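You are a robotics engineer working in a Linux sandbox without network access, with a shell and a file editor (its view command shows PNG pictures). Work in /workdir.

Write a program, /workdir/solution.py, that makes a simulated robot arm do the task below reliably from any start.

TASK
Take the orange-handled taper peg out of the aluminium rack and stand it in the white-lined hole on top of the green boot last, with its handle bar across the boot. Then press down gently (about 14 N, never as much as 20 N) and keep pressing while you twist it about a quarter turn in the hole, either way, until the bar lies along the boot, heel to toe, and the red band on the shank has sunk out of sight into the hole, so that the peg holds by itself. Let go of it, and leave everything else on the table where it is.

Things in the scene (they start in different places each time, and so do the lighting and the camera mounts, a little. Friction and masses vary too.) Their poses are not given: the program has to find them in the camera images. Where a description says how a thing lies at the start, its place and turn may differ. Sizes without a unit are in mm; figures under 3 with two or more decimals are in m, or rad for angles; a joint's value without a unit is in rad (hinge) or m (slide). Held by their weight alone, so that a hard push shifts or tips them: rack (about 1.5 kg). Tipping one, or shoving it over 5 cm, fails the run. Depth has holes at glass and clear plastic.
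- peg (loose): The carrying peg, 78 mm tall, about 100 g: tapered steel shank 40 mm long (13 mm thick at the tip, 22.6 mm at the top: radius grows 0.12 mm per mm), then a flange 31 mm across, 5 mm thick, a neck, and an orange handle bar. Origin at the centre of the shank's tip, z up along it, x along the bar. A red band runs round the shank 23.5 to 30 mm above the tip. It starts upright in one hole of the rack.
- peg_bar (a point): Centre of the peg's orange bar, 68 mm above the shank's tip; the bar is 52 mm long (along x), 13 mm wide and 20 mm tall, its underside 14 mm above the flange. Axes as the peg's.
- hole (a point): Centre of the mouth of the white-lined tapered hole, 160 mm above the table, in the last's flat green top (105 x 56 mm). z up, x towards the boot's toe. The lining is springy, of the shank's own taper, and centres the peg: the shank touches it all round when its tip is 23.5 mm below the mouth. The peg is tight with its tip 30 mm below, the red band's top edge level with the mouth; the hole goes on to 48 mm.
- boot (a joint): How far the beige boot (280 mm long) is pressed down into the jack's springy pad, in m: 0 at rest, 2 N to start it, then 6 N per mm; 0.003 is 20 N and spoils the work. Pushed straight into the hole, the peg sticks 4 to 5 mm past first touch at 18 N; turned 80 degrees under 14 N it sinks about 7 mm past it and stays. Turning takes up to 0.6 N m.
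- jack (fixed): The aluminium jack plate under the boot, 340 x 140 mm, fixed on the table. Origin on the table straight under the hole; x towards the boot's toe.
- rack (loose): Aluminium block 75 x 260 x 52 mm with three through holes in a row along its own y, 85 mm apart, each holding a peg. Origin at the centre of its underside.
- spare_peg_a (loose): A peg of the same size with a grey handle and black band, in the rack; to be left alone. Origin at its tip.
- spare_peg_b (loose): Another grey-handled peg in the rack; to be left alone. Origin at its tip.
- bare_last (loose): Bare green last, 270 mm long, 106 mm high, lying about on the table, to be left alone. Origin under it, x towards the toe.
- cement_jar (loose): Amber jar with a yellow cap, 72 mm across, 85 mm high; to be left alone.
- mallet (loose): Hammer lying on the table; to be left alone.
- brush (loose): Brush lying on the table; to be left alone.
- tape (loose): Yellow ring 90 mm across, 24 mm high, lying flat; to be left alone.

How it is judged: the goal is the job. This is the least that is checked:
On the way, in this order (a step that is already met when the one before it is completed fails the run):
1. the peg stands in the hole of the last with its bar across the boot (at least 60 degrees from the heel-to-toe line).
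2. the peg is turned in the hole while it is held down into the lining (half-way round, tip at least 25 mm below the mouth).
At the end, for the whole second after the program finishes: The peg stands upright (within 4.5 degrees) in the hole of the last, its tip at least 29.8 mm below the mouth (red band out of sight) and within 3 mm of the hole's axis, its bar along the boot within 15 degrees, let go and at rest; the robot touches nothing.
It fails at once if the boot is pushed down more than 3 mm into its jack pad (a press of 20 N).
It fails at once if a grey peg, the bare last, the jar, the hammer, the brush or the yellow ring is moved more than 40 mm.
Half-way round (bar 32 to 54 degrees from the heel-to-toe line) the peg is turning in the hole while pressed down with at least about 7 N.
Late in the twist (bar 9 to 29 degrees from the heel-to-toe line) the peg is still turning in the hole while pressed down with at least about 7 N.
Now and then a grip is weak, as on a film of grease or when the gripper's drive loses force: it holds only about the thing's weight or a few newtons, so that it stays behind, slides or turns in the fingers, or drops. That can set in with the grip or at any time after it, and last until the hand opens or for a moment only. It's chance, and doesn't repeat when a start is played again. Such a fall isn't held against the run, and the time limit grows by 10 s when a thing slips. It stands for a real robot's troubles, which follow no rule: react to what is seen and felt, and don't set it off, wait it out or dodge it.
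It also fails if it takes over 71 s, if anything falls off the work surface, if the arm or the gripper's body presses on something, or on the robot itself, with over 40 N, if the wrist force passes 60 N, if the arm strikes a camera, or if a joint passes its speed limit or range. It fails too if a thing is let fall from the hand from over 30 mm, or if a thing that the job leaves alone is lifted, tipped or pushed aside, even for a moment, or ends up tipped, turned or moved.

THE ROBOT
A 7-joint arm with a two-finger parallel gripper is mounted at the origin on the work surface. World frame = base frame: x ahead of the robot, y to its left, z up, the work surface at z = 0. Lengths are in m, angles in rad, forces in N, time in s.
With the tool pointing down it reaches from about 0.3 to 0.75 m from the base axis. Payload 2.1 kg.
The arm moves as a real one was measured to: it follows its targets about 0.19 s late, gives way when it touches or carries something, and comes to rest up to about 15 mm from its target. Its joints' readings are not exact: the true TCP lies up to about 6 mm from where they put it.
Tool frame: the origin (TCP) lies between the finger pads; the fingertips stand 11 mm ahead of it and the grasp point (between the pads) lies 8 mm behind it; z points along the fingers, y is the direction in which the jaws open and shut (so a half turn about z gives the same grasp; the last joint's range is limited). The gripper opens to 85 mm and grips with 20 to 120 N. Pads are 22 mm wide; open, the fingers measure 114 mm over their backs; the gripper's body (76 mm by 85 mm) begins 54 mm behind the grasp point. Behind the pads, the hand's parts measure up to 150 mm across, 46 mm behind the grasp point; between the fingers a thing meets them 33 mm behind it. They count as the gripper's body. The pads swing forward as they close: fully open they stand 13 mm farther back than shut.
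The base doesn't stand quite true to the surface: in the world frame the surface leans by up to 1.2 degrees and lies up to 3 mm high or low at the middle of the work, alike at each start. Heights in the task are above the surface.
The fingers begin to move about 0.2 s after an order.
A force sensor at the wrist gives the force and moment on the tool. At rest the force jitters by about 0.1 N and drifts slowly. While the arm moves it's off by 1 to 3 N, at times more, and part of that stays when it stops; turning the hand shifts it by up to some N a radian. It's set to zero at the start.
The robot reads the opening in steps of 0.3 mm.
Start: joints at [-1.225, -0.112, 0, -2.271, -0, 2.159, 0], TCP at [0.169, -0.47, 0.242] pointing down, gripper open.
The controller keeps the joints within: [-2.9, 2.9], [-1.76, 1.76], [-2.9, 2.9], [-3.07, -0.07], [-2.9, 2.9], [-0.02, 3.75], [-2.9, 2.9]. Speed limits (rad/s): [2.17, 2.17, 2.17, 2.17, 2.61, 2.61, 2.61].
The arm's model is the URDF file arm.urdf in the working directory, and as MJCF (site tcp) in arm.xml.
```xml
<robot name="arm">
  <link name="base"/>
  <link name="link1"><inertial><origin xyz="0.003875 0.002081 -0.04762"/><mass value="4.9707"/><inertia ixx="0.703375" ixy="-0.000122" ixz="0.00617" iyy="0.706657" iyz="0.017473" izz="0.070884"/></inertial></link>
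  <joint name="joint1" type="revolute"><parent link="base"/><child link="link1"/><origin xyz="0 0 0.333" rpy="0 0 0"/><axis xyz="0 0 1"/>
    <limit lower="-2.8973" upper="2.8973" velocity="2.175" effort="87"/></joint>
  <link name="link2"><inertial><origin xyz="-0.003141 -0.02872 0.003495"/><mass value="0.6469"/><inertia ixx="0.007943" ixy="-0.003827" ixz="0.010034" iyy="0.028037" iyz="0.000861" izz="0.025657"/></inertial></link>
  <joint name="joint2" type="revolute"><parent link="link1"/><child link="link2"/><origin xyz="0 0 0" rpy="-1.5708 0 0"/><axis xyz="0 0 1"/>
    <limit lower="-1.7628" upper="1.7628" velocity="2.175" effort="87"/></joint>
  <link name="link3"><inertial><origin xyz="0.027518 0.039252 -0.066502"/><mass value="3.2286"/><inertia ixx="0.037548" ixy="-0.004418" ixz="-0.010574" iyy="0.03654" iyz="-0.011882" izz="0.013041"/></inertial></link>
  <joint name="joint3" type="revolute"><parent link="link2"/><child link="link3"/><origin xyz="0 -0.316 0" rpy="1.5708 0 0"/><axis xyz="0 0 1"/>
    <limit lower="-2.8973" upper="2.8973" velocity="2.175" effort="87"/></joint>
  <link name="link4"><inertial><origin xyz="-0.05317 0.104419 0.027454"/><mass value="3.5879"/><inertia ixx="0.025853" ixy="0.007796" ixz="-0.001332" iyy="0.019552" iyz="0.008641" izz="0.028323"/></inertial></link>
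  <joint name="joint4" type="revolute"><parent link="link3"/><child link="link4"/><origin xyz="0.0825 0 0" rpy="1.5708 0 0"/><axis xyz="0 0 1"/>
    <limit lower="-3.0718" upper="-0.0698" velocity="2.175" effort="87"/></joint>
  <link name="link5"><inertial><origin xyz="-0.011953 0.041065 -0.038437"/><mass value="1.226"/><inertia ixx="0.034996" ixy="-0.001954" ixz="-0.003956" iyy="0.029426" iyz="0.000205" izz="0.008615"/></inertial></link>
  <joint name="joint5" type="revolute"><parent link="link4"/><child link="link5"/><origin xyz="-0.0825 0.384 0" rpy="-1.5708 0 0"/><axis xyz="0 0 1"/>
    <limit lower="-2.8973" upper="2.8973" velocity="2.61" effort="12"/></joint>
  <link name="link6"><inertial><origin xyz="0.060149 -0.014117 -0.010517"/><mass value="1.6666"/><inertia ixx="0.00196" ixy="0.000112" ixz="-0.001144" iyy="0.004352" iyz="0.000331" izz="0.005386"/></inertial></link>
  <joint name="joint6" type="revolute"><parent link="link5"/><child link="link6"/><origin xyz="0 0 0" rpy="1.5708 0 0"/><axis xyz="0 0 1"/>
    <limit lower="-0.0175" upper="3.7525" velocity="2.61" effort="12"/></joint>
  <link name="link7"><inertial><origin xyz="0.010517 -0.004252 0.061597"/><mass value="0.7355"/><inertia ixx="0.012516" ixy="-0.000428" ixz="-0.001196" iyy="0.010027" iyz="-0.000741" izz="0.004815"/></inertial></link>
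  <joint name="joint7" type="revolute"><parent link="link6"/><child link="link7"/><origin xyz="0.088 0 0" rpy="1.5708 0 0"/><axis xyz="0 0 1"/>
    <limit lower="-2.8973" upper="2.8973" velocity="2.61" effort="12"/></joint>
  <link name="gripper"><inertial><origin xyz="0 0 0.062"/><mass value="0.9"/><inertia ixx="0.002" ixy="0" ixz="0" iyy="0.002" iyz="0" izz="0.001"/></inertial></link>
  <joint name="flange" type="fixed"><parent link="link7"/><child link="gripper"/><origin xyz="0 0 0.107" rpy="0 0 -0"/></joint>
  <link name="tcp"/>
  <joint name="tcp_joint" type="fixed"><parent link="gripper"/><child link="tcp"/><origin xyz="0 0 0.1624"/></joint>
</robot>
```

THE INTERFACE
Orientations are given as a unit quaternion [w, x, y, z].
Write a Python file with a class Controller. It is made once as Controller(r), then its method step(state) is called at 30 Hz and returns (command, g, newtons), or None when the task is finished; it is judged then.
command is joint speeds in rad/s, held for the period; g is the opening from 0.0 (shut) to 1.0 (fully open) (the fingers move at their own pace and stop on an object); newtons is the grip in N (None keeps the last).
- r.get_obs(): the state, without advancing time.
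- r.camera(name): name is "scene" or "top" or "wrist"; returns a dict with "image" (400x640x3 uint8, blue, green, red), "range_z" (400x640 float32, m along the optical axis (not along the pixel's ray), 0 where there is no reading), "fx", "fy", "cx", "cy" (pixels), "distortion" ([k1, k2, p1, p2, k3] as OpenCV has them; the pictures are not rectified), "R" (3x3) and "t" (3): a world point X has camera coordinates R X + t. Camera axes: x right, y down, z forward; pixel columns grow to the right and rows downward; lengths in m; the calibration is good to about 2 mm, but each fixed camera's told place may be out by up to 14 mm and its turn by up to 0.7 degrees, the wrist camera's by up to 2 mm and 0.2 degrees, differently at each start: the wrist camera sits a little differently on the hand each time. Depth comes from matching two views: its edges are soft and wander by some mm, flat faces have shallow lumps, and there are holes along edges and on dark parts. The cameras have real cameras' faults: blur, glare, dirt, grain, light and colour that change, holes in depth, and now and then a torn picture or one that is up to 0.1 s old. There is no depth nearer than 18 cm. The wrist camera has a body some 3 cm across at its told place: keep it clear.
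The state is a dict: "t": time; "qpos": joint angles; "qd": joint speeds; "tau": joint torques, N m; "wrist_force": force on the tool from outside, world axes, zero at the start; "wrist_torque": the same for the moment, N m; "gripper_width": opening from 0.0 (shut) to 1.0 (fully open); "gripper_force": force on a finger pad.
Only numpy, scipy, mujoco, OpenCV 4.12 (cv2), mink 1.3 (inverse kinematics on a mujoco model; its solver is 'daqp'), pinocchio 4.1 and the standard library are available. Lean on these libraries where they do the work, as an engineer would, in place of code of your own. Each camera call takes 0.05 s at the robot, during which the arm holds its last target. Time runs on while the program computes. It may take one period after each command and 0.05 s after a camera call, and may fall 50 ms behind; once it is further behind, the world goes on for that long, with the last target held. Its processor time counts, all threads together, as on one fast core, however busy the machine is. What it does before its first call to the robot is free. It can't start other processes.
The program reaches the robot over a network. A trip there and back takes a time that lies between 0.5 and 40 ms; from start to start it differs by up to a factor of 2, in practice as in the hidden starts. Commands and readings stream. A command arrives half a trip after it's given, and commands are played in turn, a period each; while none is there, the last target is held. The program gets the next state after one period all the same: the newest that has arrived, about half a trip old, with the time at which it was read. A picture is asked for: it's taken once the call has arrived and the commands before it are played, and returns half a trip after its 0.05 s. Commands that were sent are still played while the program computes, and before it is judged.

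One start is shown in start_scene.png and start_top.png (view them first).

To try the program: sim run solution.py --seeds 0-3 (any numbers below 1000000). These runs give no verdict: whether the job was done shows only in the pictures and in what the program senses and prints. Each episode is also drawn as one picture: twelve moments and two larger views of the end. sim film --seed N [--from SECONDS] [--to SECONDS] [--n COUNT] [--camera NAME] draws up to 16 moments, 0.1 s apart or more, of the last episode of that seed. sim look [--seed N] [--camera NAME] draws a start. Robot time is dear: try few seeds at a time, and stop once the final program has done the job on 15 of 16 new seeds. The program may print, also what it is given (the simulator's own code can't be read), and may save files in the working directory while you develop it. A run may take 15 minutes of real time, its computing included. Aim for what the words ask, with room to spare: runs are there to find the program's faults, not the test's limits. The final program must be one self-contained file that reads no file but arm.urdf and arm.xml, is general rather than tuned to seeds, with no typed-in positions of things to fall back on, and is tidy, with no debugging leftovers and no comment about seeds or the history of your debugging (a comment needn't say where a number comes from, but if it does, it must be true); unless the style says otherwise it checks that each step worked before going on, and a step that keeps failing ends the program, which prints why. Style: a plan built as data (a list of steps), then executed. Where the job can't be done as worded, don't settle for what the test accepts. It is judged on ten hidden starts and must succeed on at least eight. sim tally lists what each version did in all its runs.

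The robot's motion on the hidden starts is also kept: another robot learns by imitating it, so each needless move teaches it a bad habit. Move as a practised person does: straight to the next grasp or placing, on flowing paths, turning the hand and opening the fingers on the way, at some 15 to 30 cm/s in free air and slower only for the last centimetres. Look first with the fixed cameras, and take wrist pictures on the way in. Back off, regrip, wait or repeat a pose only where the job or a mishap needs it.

View /workdir/start_scene.png

View /workdir/start_top.png

```bash
cd /workdir; ls -la; cat arm.xml; sim --help; nproc
```

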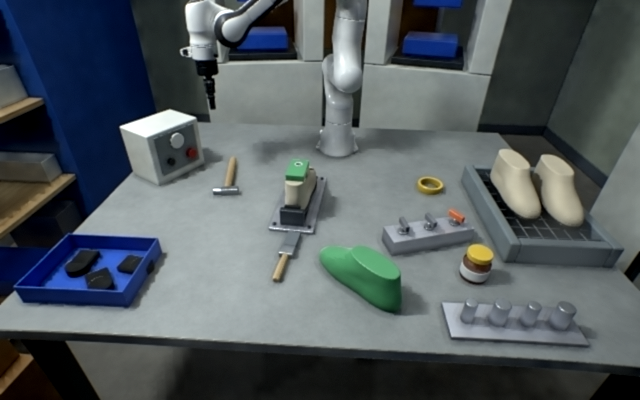

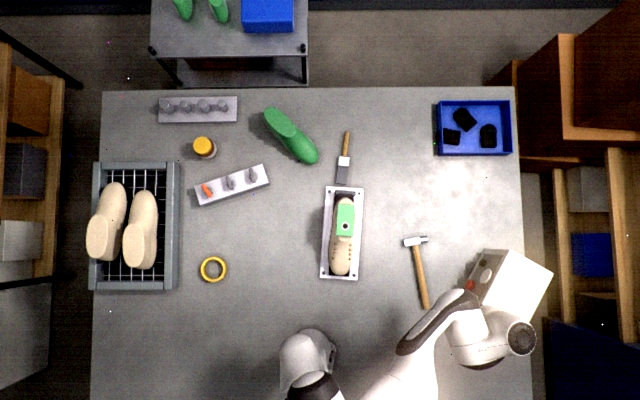

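```text
total 704
drwxr-xr-x  3 agent agent   4096 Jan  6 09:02 .
drwxr-xr-x 23 root  root    4096 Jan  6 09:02 ..
-rw-r--r--  1 agent agent   3563 Jan  1  1970 arm.urdf
-rw-r--r--  1 agent agent   2532 Jan  1  1970 arm.xml
drwxr-xr-x  2 agent agent   4096 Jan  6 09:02 pics
-rw-r--r--  1 agent agent 300975 Jan  1  1970 start_scene.png
-rw-r--r--  1 agent agent 394432 Jan  1  1970 start_top.png
<mujoco model="arm">
  <compiler angle="radian" eulerseq="XYZ"/>
  <worldbody>
    <body name="link1" pos="0 0 0.333" euler="0 0 0">
      <joint name="joint1" axis="0 0 1" range="-2.8973 2.8973" armature="0.175"/>
      <inertial pos="0.003875 0.002081 -0.04762" mass="4.9707" fullinertia="0.703375 0.706657 0.070884 -0.000122 0.00617 0.017473"/>
      <body name="link2" pos="0 0 0" euler="-1.5708 0 0">
        <joint name="joint2" axis="0 0 1" range="-1.7628 1.7628" armature="0.14"/>
        <inertial pos="-0.003141 -0.02872 0.003495" mass="0.6469" fullinertia="0.007943 0.028037 0.025657 -0.003827 0.010034 0.000861"/>
        <body name="link3" pos="0 -0.316 0" euler="1.5708 0 0">
          <joint name="joint3" axis="0 0 1" range="-2.8973 2.8973" armature="0.111"/>
          <inertial pos="0.027518 0.039252 -0.066502" mass="3.2286" fullinertia="0.037548 0.03654 0.013041 -0.004418 -0.010574 -0.011882"/>
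          <body name="link4" pos="0.0825 0 0" euler="1.5708 0 0">
            <joint name="joint4" axis="0 0 1" range="-3.0718 -0.0698" armature="0.136"/>
            <inertial pos="-0.05317 0.104419 0.027454" mass="3.5879" fullinertia="0.025853 0.019552 0.028323 0.007796 -0.001332 0.008641"/>
            <body name="link5" pos="-0.0825 0.384 0" euler="-1.5708 0 0">
              <joint name="joint5" axis="0 0 1" range="-2.8973 2.8973" armature="0.0451"/>
              <inertial pos="-0.011953 0.041065 -0.038437" mass="1.226" fullinertia="0.034996 0.029426 0.008615 -0.001954 -0.003956 0.000205"/>
              <body name="link6" pos="0 0 0" euler="1.5708 0 0">
                <joint name="joint6" axis="0 0 1" range="-0.0175 3.7525" armature="0.0313"/>
                <inertial pos="0.060149 -0.014117 -0.010517" mass="1.6666" fullinertia="0.00196 0.004352 0.005386 0.000112 -0.001144 0.000331"/>
                <body name="link7" pos="0.088 0 0" euler="1.5708 0 0">
                  <joint name="joint7" axis="0 0 1" range="-2.8973 2.8973" armature="0.0281"/>
                  <inertial pos="0.010517 -0.004252 0.061597" mass="0.7355" fullinertia="0.012516 0.010027 0.004815 -0.000428 -0.001196 -0.000741"/>
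                  <body name="gripper" pos="0 0 0.107" euler="0 0 -0">
                    <inertial pos="0 0 0.062" mass="0.9" diaginertia="0.002 0.002 0.001"/>
                    <site name="tcp" pos="0 0 0.1624"/>
                  </body>
                </body>
              </body>
            </body>
          </body>
        </body>
      </body>
    </body>
  </worldbody>
</mujoco>usage: sim [-h] {run,look,film,tally} ...

positional arguments:
  {run,look,film,tally}

options:
  -h, --help            show this help message and exit
4
```

```bash
cd /workdir; for c in run look film tally; do sim $c --help; done; ls pics; python -c "import sys;print(sys.version)"; python -c "import matplotlib"; sim tally
```

```text
usage: sim run [-h] [--seeds SEEDS] [--film] program

positional arguments:
  program

options:
  -h, --help     show this help message and exit
  --seeds SEEDS
  --film
usage: sim look [-h] [--seed SEED] [--camera CAMERA]

options:
  -h, --help       show this help message and exit
  --seed SEED
  --camera CAMERA
usage: sim film [-h] [--seed SEED] [--from START] [--to STOP] [--n N]
                [--camera CAMERA]

options:
  -h, --help       show this help message and exit
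  --seed SEED
  --from START
  --to STOP
  --n N
  --camera CAMERA
usage: sim tally [-h] [program]

positional arguments:
  program

options:
  -h, --help  show this help message and exit
3.13.15 (main, Aug  5 2026, 12:25:43) [GCC 15.3.0]
no runs yet
Traceback (most recent call last):
  File "<string>", line 1, in <module>
    import matplotlib
ModuleNotFoundError: No module named 'matplotlib'
```

```bash
cd /workdir; mkdir -p data; cat > probe0.py <<'E'
import numpy as np, pickle, os, time
class Controller:
    def __init__(s, r):
        s.r=r
    def step(s, st):
        d={n:s.r.camera(n) for n in ("top","scene","wrist")}
        d['st']=st
        k=0
        while os.path.exists(f'data/s{k}.pkl'): k+=1
        pickle.dump(d,open(f'data/s{k}.pkl','wb'))
        print(k,st)
        for n in ("top","scene","wrist"):
            print(n,{a:b for a,b in d[n].items() if a not in('image','range_z')})
        return None
E
time sim run probe0.py --seeds 0; for i in 1 2 3 4 5 6 7; do sim run probe0.py --seeds $i >/dev/null; done; ls data pics
```

```text
seed 0: ran (1.46 s)
  peaks (forces smoothed over 0.04 s; joint_speed as a share of its limit): {'wrist_N': 0.06, 'joint_speed': 0.0}
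  printed:
    0 {'t': 0.0, 'qpos': array([-1.22500398e+00, -1.12411660e-01,  5.79704806e-04, -2.26999194e+00,
           -1.36830736e-08,  2.15944329e+00,  1.31759933e-05]), 'qd': array([-7.77130344e-04, -3.38288242e-04, -7.00513757e-04,  1.69206255e-04,
            1.07077597e-04,  8.28545928e-04, -6.51964491e-05]), 'tau': array([ -0.0877744 , -25.71562364,  -0.1944299 ,  22.32016377,
             0.58369888,   2.40765813,  -0.03030634]), 'wrist_force': array([0., 0., 0.]), 'wrist_torque': array([-0.00377916, -0.0024445 , -0.00568445]), 'gripper_force': 0.0, 'gripper_width': 0.9985011709601873}
    top {'fx': 393.66, 'fy': 392.64, 'cx': 311.07, 'cy': 201.75, 'distortion': array([-0.05142,  0.05377, -0.00019,  0.00067, -0.01749]), 'R': array([[-0.01303995, -0.99986912, -0.00957592],
           [-0.99339959,  0.01404586, -0.11384184],
           [ 0.11396144,  0.00802822, -0.99345274]]), 't': array([-0.03292697,  0.55642592,  1.39679844])}
    scene {'fx': 366.26666666666665, 'fy': 366.26666666666665, 'cx': 319.5, 'cy': 199.5, 'distortion': array([-0.05,  0.06,  0.  ,  0.  ,  0.  ]), 'R': array([[-0.01806146,  0.99959556,  0.02196598],
           [ 0.56314221,  0.02832377, -0.82587445],
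           [-0.82616259, -0.00254653, -0.56342602]]), 't': array([ 0.03175669, -0.19667291,  1.60398317])}
    wrist {'fx': 392.59, 'fy': 392.01, 'cx': 325.17, 'cy': 199.06, 'distortion': array([-0.05141,  0.06352,  0.00013,  0.00172, -0.0223 ]), 'R': array([[ 9.40661142e-01,  3.39346747e-01, -6.34299583e-04],
           [ 3.23116093e-01, -8.95095860e-01,  3.07244840e-01],
           [ 1.03694778e-01, -2.89218235e-01, -9.51630288e-01]]), 't': array([ 0.00168436, -0.51734161,  0.22777918])}
1 run
data:
s0.pkl
s1.pkl
s2.pkl
s3.pkl
s4.pkl
s5.pkl
s6.pkl
s7.pkl

pics:

real	0m4.892s
user	0m0.018s
sys	0m0.009s
```

```bash
cd /workdir; cat > v.py <<'E'
import pickle,cv2,numpy as np
D=[pickle.load(open(f'data/s{k}.pkl','rb')) for k in range(8)]
for n in('top','scene'):
    cv2.imwrite(f'm_{n}.png',np.vstack([np.hstack([D[i*2+j][n]['image'] for j in range(2)]) for i in range(4)]))
d=D[0]
def dv(z,a,b): return cv2.applyColorMap(np.clip((z-a)/(b-a)*255,0,255).astype('u1'),cv2.COLORMAP_TURBO)
cv2.imwrite('m_d.png',np.vstack([np.hstack([d['wrist']['image'],dv(d['wrist']['range_z'],.1,.5)]),np.hstack([dv(d['top']['range_z'],1.2,1.55),dv(d['scene']['range_z'],.6,1.6)])]))
E
python v.py
```

View /workdir/m_top.png

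View /workdir/m_scene.png

View /workdir/m_d.png

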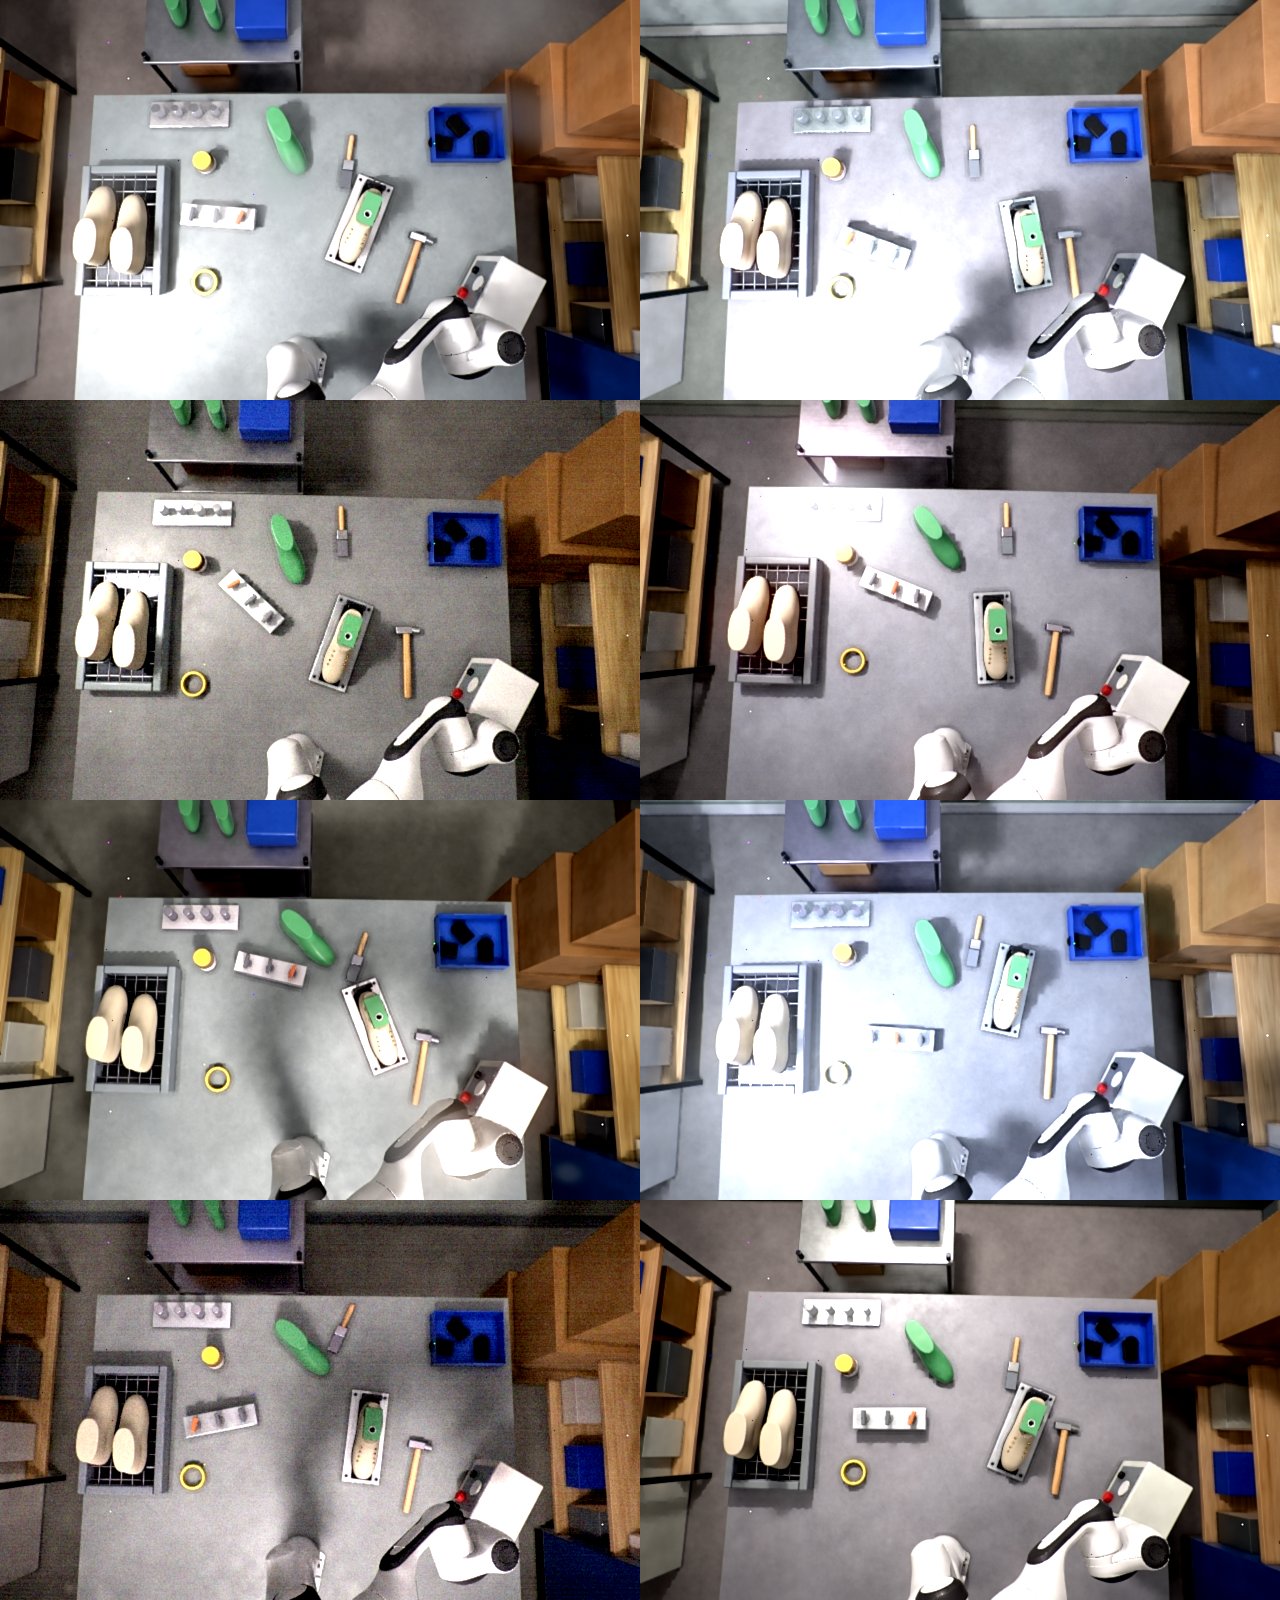

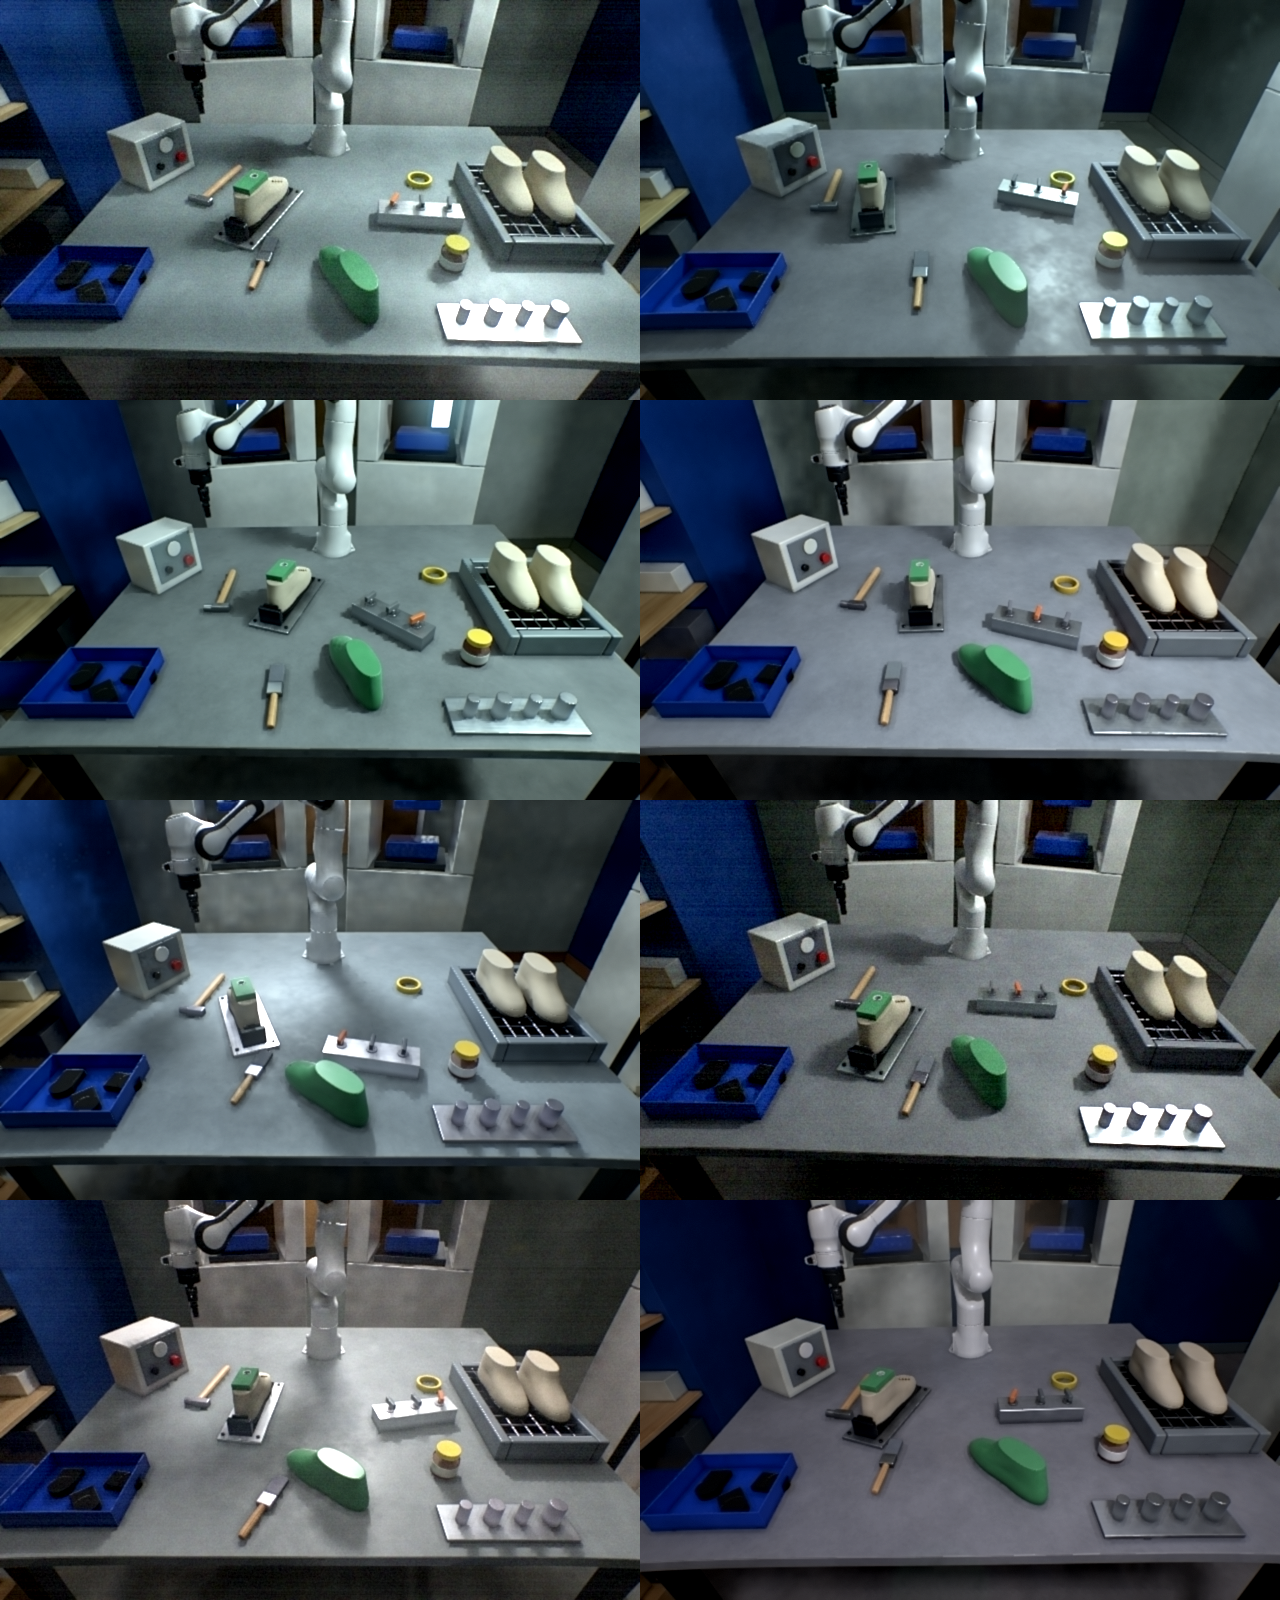

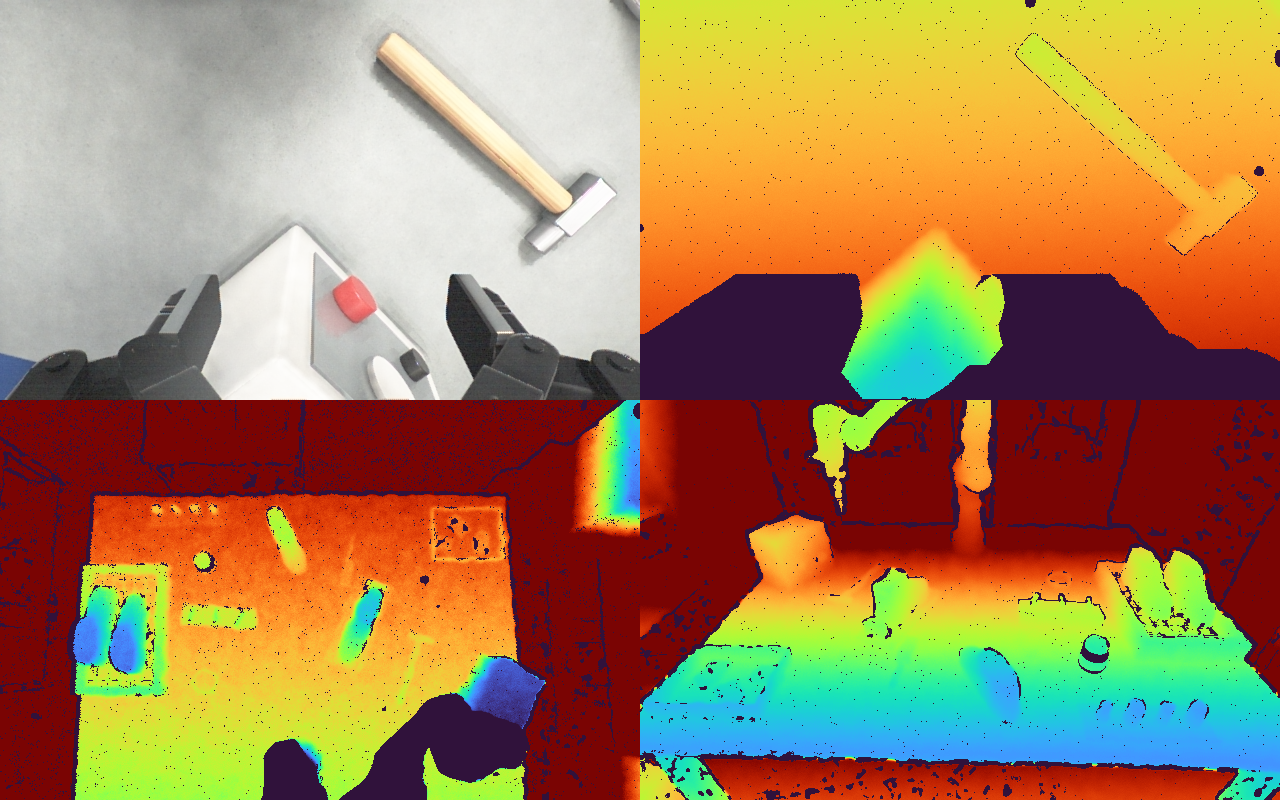

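```bash
cd /workdir; cat > v.py <<'E'
import pickle,cv2,numpy as np,mujoco
np.set_printoptions(precision=4,suppress=True,linewidth=150)
D=[pickle.load(open(f'data/s{k}.pkl','rb')) for k in range(8)]
m=mujoco.MjModel.from_xml_path('arm.xml');dd=mujoco.MjData(m)
def cloud(c):
    K=np.array([[c['fx'],0,c['cx']],[0,c['fy'],c['cy']],[0,0,1]])
    u,v=np.meshgrid(np.arange(640.),np.arange(400.))
    n=cv2.undistortPoints(np.dstack([u,v]).reshape(-1,1,2),K,c['distortion']).reshape(400,640,2)
    P=np.dstack([n,np.ones((400,640))])*c['range_z'][...,None]
    return (P-c['t'])@c['R']
rows=[]
for d in D:
    dd.qpos[:]=d['st']['qpos'];mujoco.mj_kinematics(m,dd)
    R=dd.site_xmat[0].reshape(3,3);p=dd.site_xpos[0]
    c=d['wrist'];C=-c['R'].T@c['t']
    print('cam in tcp',R.T@(C-p),(R.T@c['R'].T).ravel())
    row=[]
    for n in('top','scene'):
        c=d[n];P=cloud(c);im=c['image'];h=cv2.cvtColor(cv2.GaussianBlur(im,(3,3),0),cv2.COLOR_BGR2HSV)
        ok=(c['range_z']>0)&(np.hypot(P[...,0],P[...,1])<.8)&(P[...,0]>.2)
        g=ok&(h[...,0]>45)&(h[...,0]<90)&(h[...,1]>50)&(P[...,2]>.135)&(P[...,2]<.19)
        o=ok&(h[...,0]<16)&(h[...,1]>90)&(P[...,2]>.055)&(P[...,2]<.12)&(P[...,1]>-.05)
        t=ok&(abs(P[...,2])<.025)
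        A=np.c_[P[t][:,:2]-[.5,0],np.ones(t.sum())];pl=np.linalg.lstsq(A,P[t][:,2],rcond=None)[0]
        print('  ',n,-c['R'].T@c['t'],g.sum(),np.median(P[g],0),o.sum(),np.median(P[o],0),pl)
        for k in(g,o):
            v,u=np.median(np.argwhere(k),0).astype(int)
            row.append(cv2.resize(im[v-25:v+25,u-25:u+25],None,fx=4,fy=4,interpolation=cv2.INTER_CUBIC))
    rows.append(np.hstack(row))
print(R,p)
cv2.imwrite('m.png',np.hstack([np.vstack(rows[:4]),np.vstack(rows[4:])]))
E
python v.py
```

View /workdir/m.png

```text
cam in tcp [-0.0779  0.0015 -0.1327] [ 0.0001  0.9522  0.3055 -1.     -0.      0.0006  0.0006 -0.3055  0.9522]
   top [ 0.3931 -0.052   1.4507] 465 [ 0.522  -0.2321  0.1572] 39 [0.496  0.2107 0.0858] [-0.0058  0.0113  0.0033]
   scene [ 1.4365 -0.0221  0.7406] 517 [ 0.5188 -0.2313  0.1691] 13 [0.4892 0.2071 0.1044] [-0.0091  0.0171  0.0162]
cam in tcp [-0.0779  0.0015 -0.1328] [ 0.0001  0.9522  0.3055 -1.     -0.      0.0006  0.0006 -0.3055  0.9522]
   top [ 0.3649 -0.0388  1.4663] 426 [ 0.4315 -0.2793  0.1459] 0 [nan nan nan] [-0.0122  0.0174 -0.0055]
numpy/_core/fromnumeric.py:3860: RuntimeWarning: Mean of empty slice.
  return _methods._mean(a, axis=axis, dtype=dtype,
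numpy/_core/_methods.py:136: RuntimeWarning: invalid value encountered in divide
  ret = um.true_divide(
/workdir/v.py:27: RuntimeWarning: invalid value encountered in cast
  v,u=np.median(np.argwhere(k),0).astype(int)
/workdir/v.py:28: RuntimeWarning: overflow encountered in scalar subtract
  row.append(cv2.resize(im[v-25:v+25,u-25:u+25],None,fx=4,fy=4,interpolation=cv2.INTER_CUBIC))
Traceback (most recent call last):
  File "/workdir/v.py", line 28, in <module>
    row.append(cv2.resize(im[v-25:v+25,u-25:u+25],None,fx=4,fy=4,interpolation=cv2.INTER_CUBIC))
               ~~~~~~~~~~^^^^^^^^^^^^^^^^^^^^^^^^^^^^^^^^^^^^^^^^^^^^^^^^^^^^^^^^^^^^^^^^^^^^^^
cv2.error: OpenCV(4.12.0) /io/opencv/modules/imgproc/src/resize.cpp:4208: error: (-215:Assertion failed) !ssize.empty() in function 'resize'
```

```text
The path /workdir/m.png does not exist. Please provide a valid path.
```

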